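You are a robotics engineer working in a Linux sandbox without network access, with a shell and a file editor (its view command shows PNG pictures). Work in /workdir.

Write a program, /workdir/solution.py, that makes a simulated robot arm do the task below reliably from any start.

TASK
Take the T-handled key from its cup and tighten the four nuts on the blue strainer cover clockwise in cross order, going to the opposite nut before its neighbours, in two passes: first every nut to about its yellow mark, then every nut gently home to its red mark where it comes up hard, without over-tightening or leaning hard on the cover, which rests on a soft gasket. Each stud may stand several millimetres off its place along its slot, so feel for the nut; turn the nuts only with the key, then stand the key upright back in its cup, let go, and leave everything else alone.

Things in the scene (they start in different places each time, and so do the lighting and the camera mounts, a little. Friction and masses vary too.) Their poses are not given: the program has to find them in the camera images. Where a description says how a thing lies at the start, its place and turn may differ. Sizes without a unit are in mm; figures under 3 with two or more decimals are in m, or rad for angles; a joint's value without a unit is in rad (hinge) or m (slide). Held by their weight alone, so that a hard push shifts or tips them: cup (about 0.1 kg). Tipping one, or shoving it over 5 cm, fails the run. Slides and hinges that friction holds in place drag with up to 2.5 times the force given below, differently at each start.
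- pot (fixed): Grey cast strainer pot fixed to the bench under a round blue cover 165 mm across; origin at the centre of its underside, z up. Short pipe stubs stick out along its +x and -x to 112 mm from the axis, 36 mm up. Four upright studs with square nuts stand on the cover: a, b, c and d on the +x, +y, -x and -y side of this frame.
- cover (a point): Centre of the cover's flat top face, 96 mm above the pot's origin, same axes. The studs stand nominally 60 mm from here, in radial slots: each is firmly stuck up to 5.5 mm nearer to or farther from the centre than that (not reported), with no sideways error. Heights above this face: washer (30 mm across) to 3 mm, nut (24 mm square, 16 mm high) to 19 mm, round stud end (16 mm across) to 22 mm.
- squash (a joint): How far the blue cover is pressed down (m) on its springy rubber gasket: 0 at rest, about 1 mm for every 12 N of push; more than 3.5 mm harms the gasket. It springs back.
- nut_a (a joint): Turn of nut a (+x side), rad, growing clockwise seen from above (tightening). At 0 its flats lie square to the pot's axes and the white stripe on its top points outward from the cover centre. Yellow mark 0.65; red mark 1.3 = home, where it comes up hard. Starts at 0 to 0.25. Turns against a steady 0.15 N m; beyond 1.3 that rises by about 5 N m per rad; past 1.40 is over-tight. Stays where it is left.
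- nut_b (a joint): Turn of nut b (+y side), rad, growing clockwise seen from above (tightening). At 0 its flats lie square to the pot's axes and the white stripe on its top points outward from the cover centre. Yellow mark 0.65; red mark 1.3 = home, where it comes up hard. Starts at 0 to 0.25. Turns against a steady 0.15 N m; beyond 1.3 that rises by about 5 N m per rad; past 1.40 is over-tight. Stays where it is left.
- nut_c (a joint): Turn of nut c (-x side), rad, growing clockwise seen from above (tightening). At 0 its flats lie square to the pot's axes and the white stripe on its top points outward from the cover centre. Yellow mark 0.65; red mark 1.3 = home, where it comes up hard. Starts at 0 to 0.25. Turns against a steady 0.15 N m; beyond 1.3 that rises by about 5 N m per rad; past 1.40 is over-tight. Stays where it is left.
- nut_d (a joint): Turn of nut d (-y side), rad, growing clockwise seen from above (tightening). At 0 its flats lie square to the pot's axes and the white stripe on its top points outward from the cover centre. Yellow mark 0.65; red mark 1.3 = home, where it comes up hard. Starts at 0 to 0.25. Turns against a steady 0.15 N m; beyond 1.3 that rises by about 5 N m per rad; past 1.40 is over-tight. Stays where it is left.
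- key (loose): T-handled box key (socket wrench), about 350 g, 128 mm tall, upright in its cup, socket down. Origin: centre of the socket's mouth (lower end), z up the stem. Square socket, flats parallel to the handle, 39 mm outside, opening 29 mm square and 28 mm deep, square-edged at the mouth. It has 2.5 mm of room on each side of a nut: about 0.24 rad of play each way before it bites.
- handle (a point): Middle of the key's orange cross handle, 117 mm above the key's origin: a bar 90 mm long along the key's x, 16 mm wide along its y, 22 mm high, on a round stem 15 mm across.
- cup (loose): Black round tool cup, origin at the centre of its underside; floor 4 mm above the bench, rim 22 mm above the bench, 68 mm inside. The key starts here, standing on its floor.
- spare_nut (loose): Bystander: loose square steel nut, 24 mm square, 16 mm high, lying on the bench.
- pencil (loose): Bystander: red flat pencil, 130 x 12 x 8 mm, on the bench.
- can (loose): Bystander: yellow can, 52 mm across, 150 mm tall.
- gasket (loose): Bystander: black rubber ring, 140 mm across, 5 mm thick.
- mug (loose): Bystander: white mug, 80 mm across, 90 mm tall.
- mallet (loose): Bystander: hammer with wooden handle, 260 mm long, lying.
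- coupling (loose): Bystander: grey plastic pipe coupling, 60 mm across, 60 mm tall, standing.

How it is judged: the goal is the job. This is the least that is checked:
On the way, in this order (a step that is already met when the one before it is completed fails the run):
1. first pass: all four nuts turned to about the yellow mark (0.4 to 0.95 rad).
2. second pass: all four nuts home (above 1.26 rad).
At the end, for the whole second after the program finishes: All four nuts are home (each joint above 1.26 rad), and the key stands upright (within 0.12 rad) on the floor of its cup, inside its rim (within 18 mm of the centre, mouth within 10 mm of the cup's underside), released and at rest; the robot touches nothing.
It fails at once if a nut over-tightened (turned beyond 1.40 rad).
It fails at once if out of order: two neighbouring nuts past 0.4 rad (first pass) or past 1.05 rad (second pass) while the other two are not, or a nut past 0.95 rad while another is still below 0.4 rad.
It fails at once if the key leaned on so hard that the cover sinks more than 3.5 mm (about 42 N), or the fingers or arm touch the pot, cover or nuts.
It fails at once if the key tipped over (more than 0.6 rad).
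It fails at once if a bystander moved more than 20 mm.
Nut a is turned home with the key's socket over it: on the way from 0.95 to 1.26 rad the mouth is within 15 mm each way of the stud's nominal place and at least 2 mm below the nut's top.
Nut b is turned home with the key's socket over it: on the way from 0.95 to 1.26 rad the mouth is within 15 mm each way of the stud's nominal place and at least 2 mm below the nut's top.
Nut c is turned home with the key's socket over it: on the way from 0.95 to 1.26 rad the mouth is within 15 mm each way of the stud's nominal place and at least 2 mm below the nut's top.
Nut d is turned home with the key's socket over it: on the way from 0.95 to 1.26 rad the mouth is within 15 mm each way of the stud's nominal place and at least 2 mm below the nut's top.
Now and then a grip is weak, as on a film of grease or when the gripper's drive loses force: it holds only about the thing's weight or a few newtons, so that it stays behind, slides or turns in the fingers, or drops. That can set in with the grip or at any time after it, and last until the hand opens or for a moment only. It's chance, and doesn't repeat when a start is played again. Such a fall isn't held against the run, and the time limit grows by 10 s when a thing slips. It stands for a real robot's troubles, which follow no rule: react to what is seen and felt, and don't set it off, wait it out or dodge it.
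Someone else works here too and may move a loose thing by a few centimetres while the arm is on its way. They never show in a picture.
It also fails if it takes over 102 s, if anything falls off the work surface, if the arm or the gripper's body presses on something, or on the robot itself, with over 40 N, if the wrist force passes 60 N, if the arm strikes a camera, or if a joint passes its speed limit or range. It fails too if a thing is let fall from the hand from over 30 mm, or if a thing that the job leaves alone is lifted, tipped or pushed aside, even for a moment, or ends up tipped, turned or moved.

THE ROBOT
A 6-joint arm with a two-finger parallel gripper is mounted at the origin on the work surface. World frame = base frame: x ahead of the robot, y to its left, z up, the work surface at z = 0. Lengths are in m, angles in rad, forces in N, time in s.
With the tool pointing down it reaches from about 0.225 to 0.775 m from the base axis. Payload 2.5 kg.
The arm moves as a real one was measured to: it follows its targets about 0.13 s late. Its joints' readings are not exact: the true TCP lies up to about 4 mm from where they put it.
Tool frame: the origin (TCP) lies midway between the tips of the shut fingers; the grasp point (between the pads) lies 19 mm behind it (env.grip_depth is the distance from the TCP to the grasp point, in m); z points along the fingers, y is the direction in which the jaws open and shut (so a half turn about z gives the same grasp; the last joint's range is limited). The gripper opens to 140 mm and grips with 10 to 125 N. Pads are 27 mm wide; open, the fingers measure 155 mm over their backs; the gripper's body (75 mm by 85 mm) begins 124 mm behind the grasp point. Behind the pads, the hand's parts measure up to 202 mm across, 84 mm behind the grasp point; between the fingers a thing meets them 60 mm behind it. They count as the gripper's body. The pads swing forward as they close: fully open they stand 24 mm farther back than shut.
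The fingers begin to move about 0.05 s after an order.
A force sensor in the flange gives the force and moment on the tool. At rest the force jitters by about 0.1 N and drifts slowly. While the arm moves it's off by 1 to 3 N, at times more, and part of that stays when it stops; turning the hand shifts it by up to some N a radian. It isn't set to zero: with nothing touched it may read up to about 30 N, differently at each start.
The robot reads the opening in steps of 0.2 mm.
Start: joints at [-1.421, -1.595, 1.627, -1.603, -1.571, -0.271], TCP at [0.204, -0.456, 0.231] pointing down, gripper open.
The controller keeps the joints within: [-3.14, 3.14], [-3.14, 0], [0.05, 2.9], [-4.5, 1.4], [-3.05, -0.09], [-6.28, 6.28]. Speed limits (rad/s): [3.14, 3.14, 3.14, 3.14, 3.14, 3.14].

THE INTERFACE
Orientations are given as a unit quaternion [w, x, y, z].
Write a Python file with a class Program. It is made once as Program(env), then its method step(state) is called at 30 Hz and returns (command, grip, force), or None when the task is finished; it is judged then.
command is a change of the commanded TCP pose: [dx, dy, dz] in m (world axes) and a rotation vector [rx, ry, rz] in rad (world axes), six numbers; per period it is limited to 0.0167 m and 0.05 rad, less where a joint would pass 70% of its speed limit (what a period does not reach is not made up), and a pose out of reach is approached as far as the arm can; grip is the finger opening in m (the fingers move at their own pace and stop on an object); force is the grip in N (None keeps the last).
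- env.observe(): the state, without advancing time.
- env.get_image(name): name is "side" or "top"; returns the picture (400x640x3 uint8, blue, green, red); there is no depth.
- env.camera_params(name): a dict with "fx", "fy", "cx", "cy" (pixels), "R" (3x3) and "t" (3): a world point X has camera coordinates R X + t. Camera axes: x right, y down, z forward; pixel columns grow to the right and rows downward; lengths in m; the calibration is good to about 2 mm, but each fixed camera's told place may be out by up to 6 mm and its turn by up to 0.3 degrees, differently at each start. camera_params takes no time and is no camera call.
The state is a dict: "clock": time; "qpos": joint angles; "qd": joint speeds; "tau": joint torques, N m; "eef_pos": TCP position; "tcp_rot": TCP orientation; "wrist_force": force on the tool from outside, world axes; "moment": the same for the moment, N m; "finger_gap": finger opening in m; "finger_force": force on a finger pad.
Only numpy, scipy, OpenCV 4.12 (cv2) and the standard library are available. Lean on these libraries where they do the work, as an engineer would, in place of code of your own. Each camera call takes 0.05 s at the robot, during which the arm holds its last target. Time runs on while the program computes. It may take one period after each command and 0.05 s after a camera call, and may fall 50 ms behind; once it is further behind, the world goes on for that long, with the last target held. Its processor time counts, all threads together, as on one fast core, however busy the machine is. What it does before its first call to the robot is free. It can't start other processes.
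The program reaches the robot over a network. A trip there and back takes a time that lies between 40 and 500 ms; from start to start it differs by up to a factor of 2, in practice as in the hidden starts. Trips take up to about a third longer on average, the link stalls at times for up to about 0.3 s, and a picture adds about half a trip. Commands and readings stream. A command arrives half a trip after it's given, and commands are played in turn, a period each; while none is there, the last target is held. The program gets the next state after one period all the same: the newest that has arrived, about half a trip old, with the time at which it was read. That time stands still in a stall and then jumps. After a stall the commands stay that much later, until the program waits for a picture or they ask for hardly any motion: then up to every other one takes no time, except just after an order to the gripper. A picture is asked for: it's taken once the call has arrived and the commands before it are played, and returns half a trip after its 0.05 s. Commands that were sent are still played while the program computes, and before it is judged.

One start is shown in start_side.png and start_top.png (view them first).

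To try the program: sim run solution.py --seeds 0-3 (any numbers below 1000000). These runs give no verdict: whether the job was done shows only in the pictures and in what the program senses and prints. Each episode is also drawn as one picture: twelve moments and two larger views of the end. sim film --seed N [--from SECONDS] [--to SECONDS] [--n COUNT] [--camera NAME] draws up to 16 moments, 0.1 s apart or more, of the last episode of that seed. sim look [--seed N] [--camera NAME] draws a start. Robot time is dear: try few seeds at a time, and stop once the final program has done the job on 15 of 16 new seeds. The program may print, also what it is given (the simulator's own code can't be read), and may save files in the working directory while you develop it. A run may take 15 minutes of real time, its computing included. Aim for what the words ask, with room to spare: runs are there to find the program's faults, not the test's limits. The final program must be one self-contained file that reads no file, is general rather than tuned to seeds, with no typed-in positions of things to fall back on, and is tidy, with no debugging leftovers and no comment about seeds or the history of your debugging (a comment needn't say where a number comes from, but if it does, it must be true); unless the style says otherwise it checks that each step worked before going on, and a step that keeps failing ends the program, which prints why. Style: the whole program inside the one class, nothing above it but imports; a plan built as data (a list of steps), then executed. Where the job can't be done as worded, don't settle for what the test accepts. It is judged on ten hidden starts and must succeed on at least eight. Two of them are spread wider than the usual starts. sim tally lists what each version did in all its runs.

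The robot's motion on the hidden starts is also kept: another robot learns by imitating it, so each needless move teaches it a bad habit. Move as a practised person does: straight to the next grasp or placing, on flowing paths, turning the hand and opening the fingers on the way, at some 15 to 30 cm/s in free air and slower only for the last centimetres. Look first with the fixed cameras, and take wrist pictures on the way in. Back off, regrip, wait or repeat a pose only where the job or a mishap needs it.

View /workdir/start_side.png

View /workdir/start_top.png

```bash
cd /workdir; ls -la; sim --help; sim run --help; sim look --help; sim film --help; nproc; python3 -V
```

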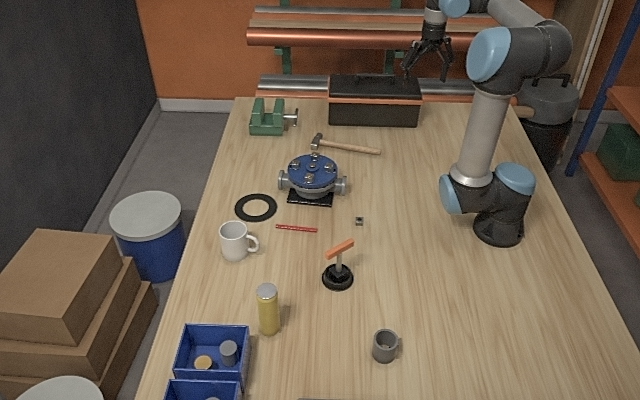

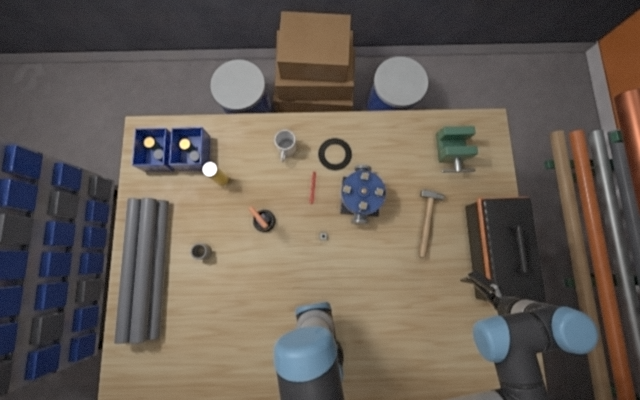

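```text
total 720
drwxr-xr-x  3 agent agent   4096 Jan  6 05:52 .
drwxr-xr-x 23 root  root    4096 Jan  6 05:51 ..
drwxr-xr-x  2 agent agent   4096 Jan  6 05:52 pics
-rw-r--r--  1 agent agent 387053 Jan  1  1970 start_side.png
-rw-r--r--  1 agent agent 333253 Jan  1  1970 start_top.png
usage: sim [-h] {run,look,film,tally} ...

positional arguments:
  {run,look,film,tally}

options:
  -h, --help            show this help message and exit
usage: sim run [-h] [--seeds SEEDS] [--film] program

positional arguments:
  program

options:
  -h, --help     show this help message and exit
  --seeds SEEDS
  --film
usage: sim look [-h] [--seed SEED] [--camera CAMERA]

options:
  -h, --help       show this help message and exit
  --seed SEED
  --camera CAMERA
usage: sim film [-h] [--seed SEED] [--from START] [--to STOP] [--n N]
                [--camera CAMERA]

options:
  -h, --help       show this help message and exit
  --seed SEED
  --from START
  --to STOP
  --n N
  --camera CAMERA
4
Python 3.13.15
```

```bash
cd /workdir; mkdir -p data; cat > cap.py <<'E'
import numpy as np, cv2, pickle, time, os
class Program:
    def __init__(s, env):
        s.env=env
        d={'st':env.observe(),'gd':env.grip_depth}
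        for n in ('side','top'):
            d[n]=[env.get_image(n) for _ in range(2)]; d[n+'_p']=env.camera_params(n)
        d['st2']=env.observe()
        k=len(os.listdir('data'))
        pickle.dump(d,open(f'data/{k}.pkl','wb'))
        print(k,d['st'],d['st2']['clock'],d['side_p'],d['top_p'],d['gd'],[a for a in dir(env) if a[0]!='_'])
    def step(s,st): return None
E
sim run cap.py --seeds 0-0; ls pics data; sim look --seed 1; sim tally; python3 -c "import cv2,scipy,numpy;print(cv2.__version__)"; python3 -c "import matplotlib"
```

```text
seed 0: ran (2.08 s)
  peaks (forces smoothed over 0.04 s; joint_speed as a share of its limit): {'wrist_N': 0.02, 'joint_speed': 0.0}
  printed:
    0 {'clock': 0.0, 'qpos': array([-1.421316, -1.5945  ,  1.627224, -1.6035  , -1.5708  , -0.271332]), 'qd': array([ 0.00021237, -0.00076187, -0.00155709, -0.00037933, -0.00176582,
            0.00027051]), 'tau': array([ 2.22236490e-02, -2.24839426e+01, -2.37142203e+01, -2.67202346e+00,
            1.07163942e-02,  1.05299464e-02]), 'eef_pos': array([ 0.20424278, -0.45638262,  0.23118706]), 'tcp_rot': array([-6.39366173e-06,  8.39196653e-01, -5.43828077e-01, -8.11103238e-06]), 'wrist_force': array([ 2.81712094,  5.17235926, -8.64825472]), 'moment': array([ 0.16590234, -0.01106494,  0.04801553]), 'finger_force': 0.0, 'finger_gap': 0.139913} 0.7167 {'fx': 491.3686252743901, 'fy': 491.3686252743901, 'cx': 321.2027722179968, 'cy': 198.34159939211517, 'R': array([[-0.99861349, -0.05016333,  0.01596028],
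           [-0.04485719,  0.65222829, -0.75669419],
           [ 0.02754856, -0.75636096, -0.65357415]]), 't': array([0.57127796, 0.09926931, 1.51302064])} {'fx': 312.2079245212921, 'fy': 312.2079245212921, 'cx': 318.48157584574193, 'cy': 199.20359117344088, 'R': array([[-0.02480481, -0.99968971, -0.00228293],
           [-0.97591827,  0.02470992, -0.21673243],
           [ 0.21672159, -0.00314805, -0.97622838]]), 't': array([0.00737452, 0.58090736, 1.11203374])} 0.0188 ['Unreachable', 'camera_params', 'get_image', 'grip_depth', 'observe']
1 run
data:
0.pkl

pics:
picture: /workdir/pics/look_1.png
version 1, cap.py: 1 runs, on seeds 0; peak wrist force 0 N, highest fall 0 mm, largest shift of a thing to be left alone 0 mm
The program as it stands hasn't run.
4.12.0
Traceback (most recent call last):
  File "<string>", line 1, in <module>
    import matplotlib
ModuleNotFoundError: No module named 'matplotlib'
```

```bash
cd /workdir; sim run cap.py --seeds 1-11 | grep -c ran; cat > mont.py <<'E'
import pickle,cv2,numpy as np
for n in('side','top'):
    ims=[pickle.load(open(f'data/{k}.pkl','rb'))[n][0] for k in range(12)]
    cv2.imwrite(f'm_{n}.png',np.vstack([np.hstack(ims[i*3:i*3+3]) for i in range(4)]))
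E
python3 mont.py
```

View /workdir/m_side.png

View /workdir/m_top.png

```text
11
```

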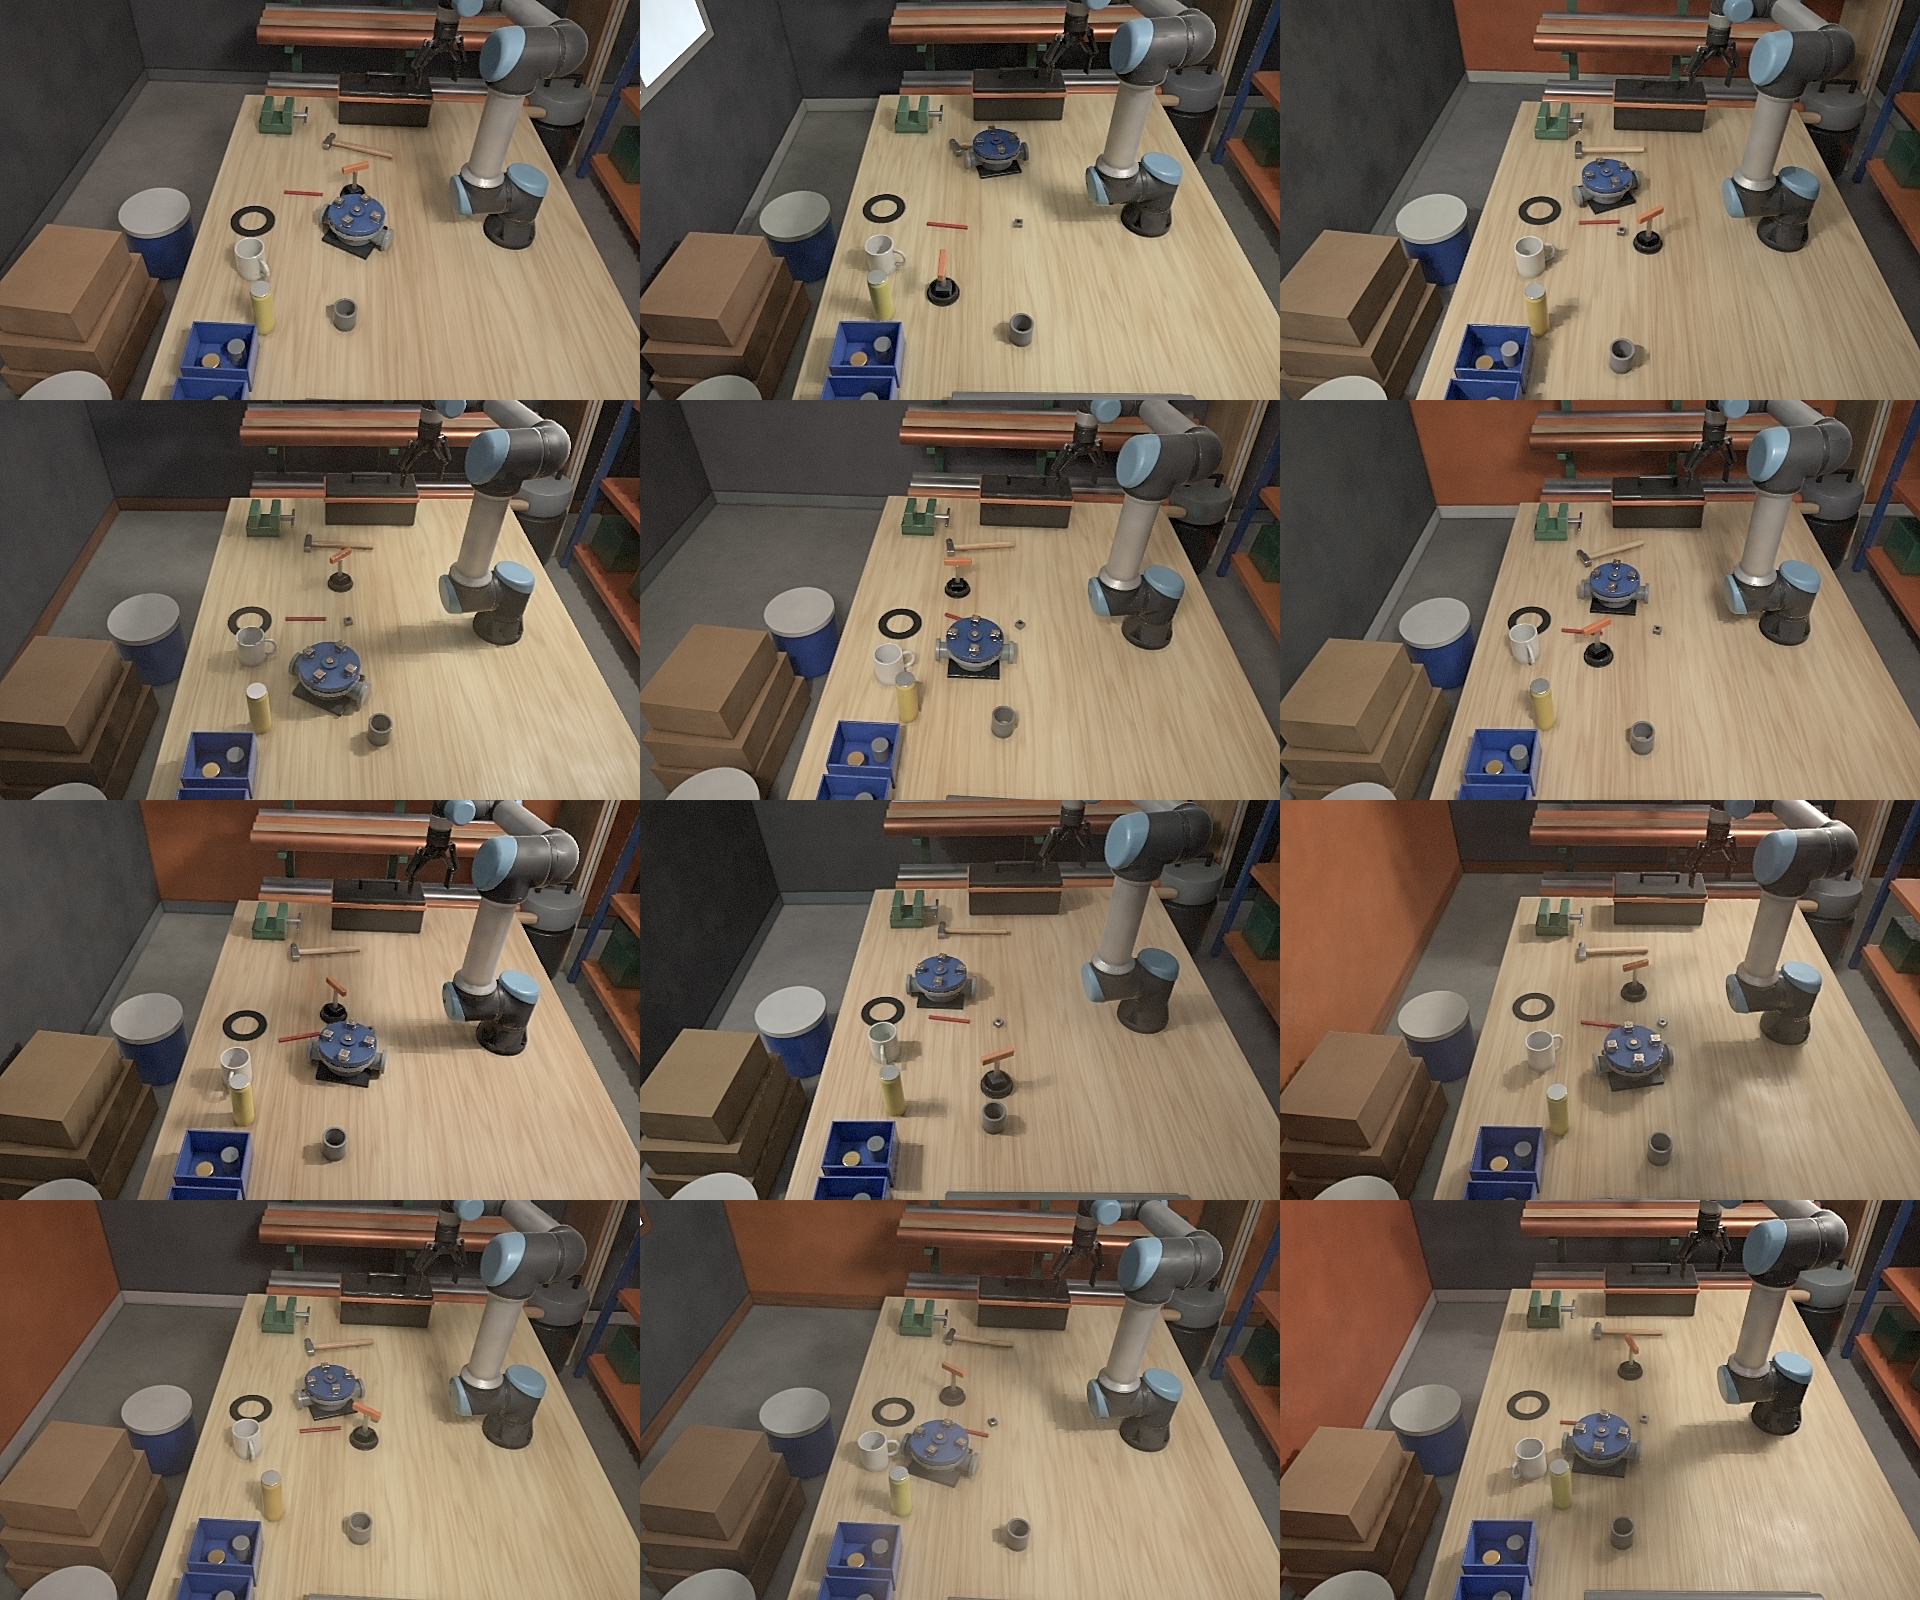

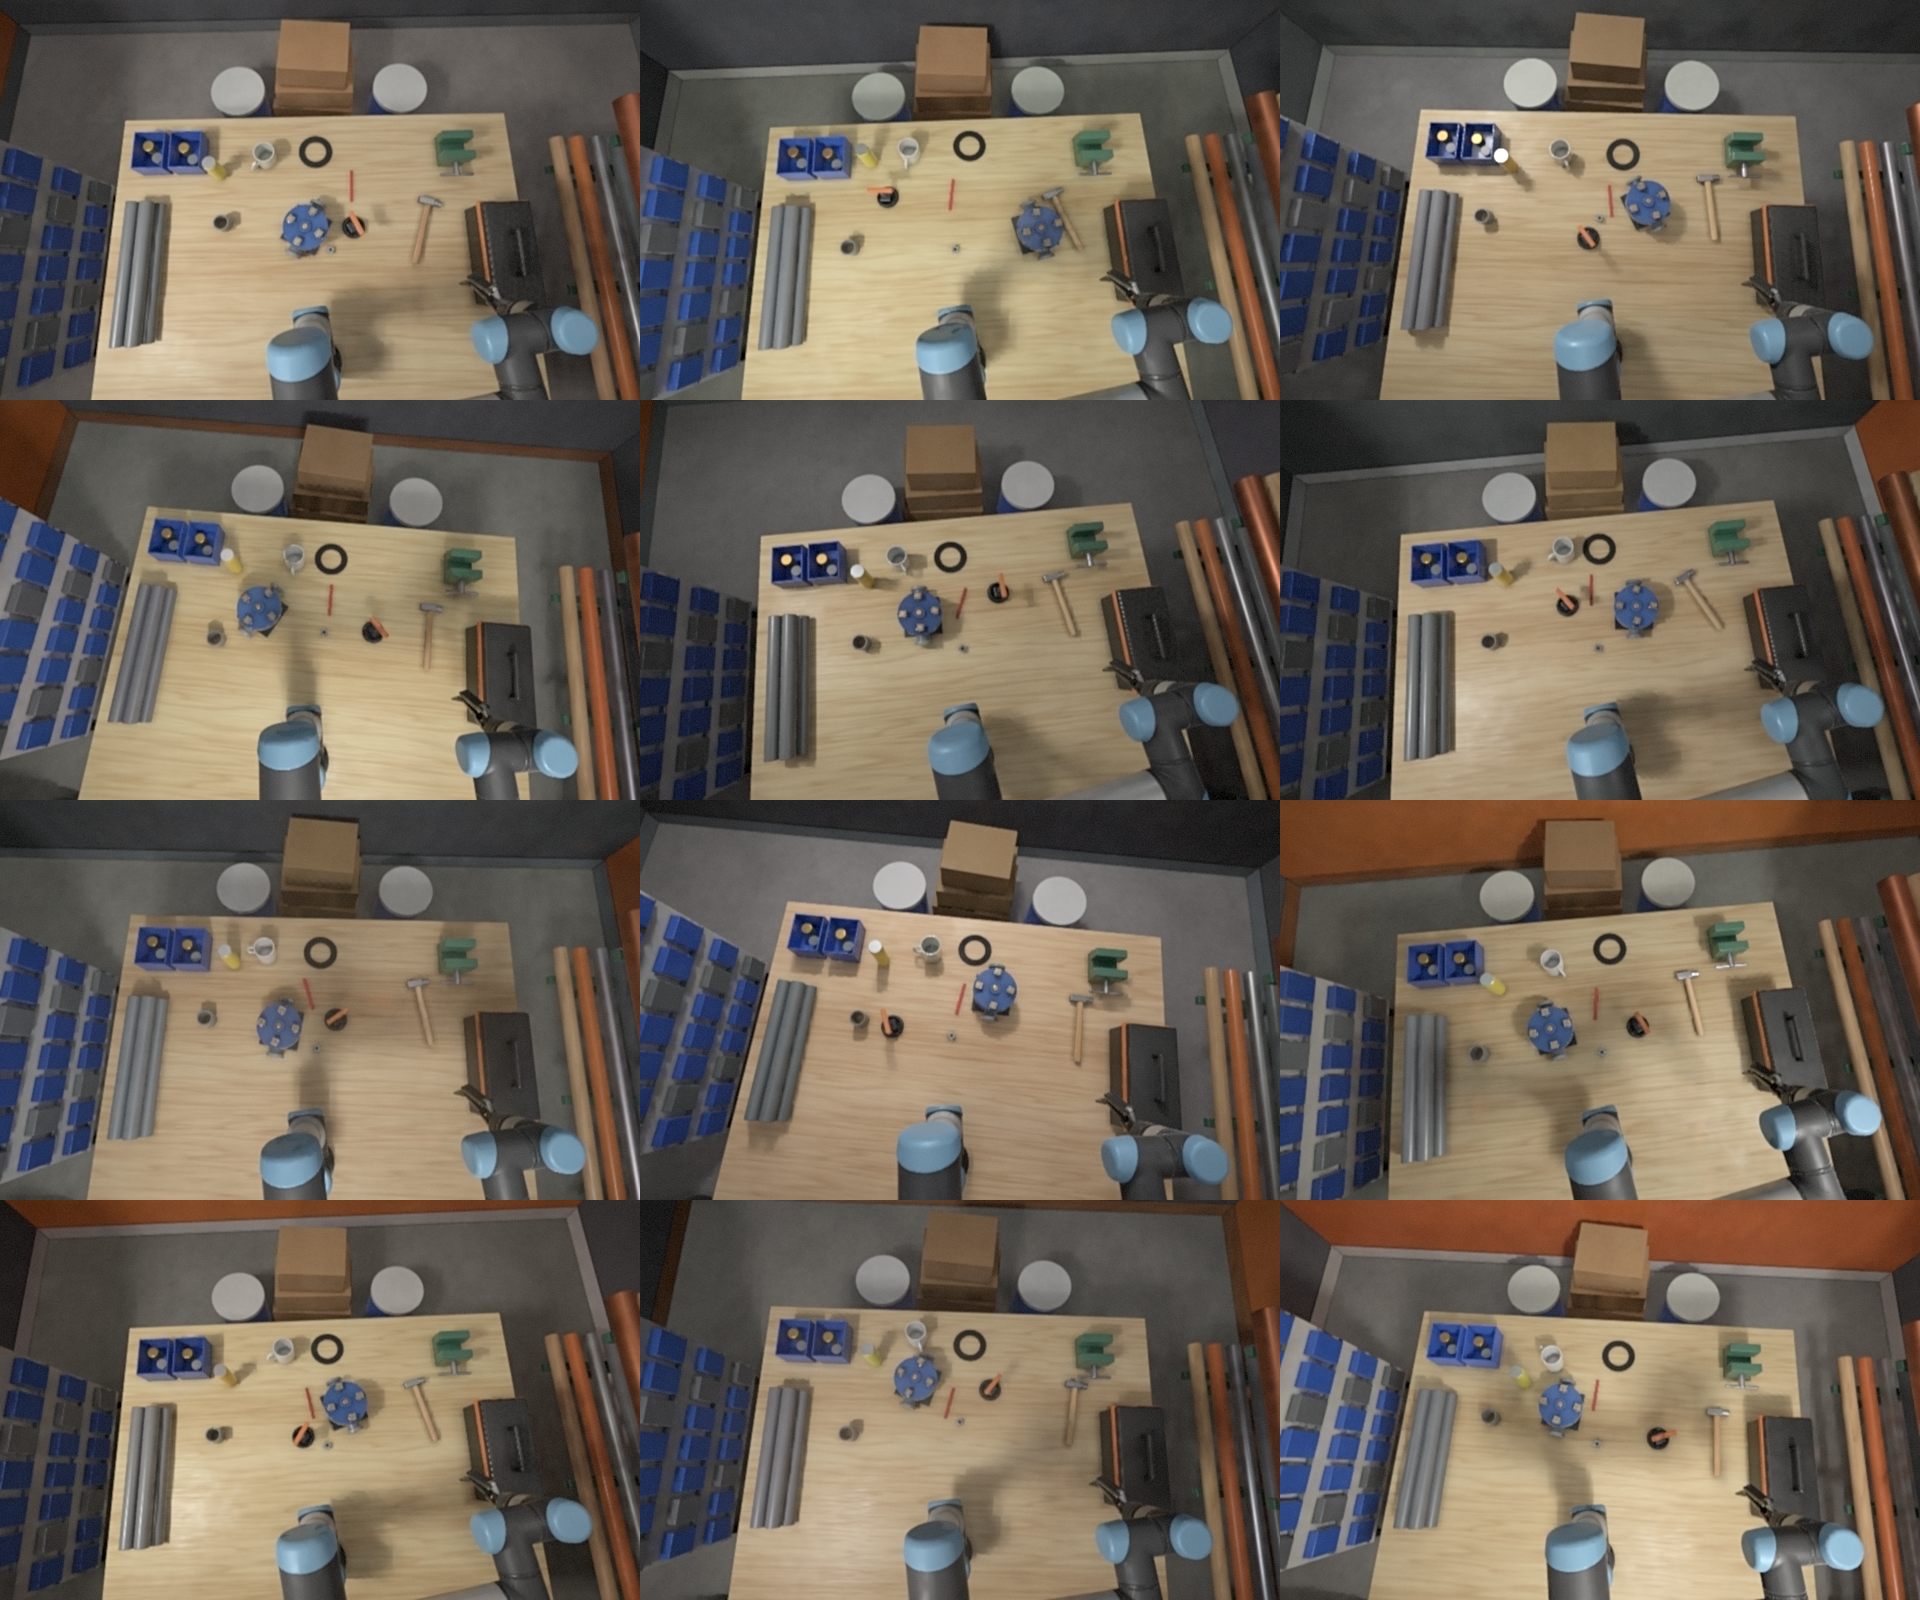

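```bash
cd /workdir; cat > v0.py <<'E'
import pickle,cv2,numpy as np
def proj(p,X):
    c=X@p['R'].T+p['t']; return np.stack([p['fx']*c[...,0]/c[...,2]+p['cx'],p['fy']*c[...,1]/c[...,2]+p['cy']],-1)
def rect(im,p,c,z,half,res):
    a=np.arange(-half,half+1e-9,res); X,Y=np.meshgrid(c[0]+a,c[1]-a)
    uv=proj(p,np.stack([X,Y,np.full_like(X,z)],-1)).astype(np.float32)
    return cv2.remap(im,uv[...,0],uv[...,1],cv2.INTER_CUBIC),X,Y
if __name__=='__main__':
  rows=[]
  for k in range(12):
    d=pickle.load(open(f'data/{k}.pkl','rb'))
    r,X,Y=rect(d['top'][0],d['top_p'],(.5,0),.096,.4,.002)
    r=r.astype(float); b=((r[...,0]-r[...,2])>25).astype(np.float32)
    s=cv2.GaussianBlur(b*(X>.3),(0,0),20); i=np.unravel_index(s.argmax(),s.shape); c=(X[i],Y[i]); print(k,c,-d['side_p']['R'].T@d['side_p']['t'],-d['top_p']['R'].T@d['top_p']['t'])
    rows.append(np.hstack([rect(d[n][0],d[n+'_p'],c,.115,.12,.0005)[0] for n in('side','top')]))
  cv2.imwrite('z.png',np.vstack([np.hstack(rows[i*2:i*2+2]) for i in range(4)]))
E
python3 v0.py
```

View /workdir/z.png

```text
0 (np.float64(0.4740000000000003), np.float64(0.043999999999999706)) [0.53325728 1.10830069 1.05486994] [ 0.3260993  -0.0034812   1.21151719]
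1 (np.float64(0.4540000000000003), np.float64(-0.2840000000000006)) [0.53282398 1.1226296  1.06928829] [0.30859328 0.00709135 1.23257659]
2 (np.float64(0.5500000000000004), np.float64(-0.16200000000000048)) [0.51280372 1.13215504 1.05556549] [0.3330524  0.00724841 1.23879632]
3 (np.float64(0.5220000000000004), np.float64(0.23199999999999987)) [0.54845718 1.09548648 1.08383109] [ 0.30964935 -0.00601155  1.23596545]
4 (np.float64(0.5420000000000004), np.float64(0.1439999999999998)) [0.52909742 1.12656085 1.09104493] [0.32002268 0.02404666 1.23788599]
5 (np.float64(0.5240000000000004), np.float64(-0.13600000000000045)) [0.51584911 1.11931861 1.07473336] [0.31854657 0.01893445 1.22363831]
6 (np.float64(0.4760000000000003), np.float64(0.1359999999999998)) [0.53340929 1.10886277 1.06813144] [ 0.34571319 -0.00706336  1.2260472 ]
7 (np.float64(0.6200000000000004), np.float64(-0.11200000000000043)) [0.51481642 1.1040413  1.07530562] [ 0.30538957 -0.00233573  1.21659283]
8 (np.float64(0.4820000000000003), np.float64(0.17199999999999982)) [0.54785313 1.10995297 1.09347344] [0.34054616 0.01555525 1.22845212]
9 (np.float64(0.5660000000000004), np.float64(-0.09800000000000042)) [0.54637068 1.12483163 1.07753992] [0.31895921 0.00639574 1.23726857]
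10 (np.float64(0.6300000000000004), np.float64(0.1539999999999998)) [0.55032254 1.12714908 1.09386996] [ 0.34540002 -0.00262612  1.24286036]
11 (np.float64(0.5400000000000004), np.float64(0.1559999999999998)) [0.54000282 1.10621782 1.09742281] [ 3.15554894e-01 -1.05132992e-03  1.24313115e+00]
```

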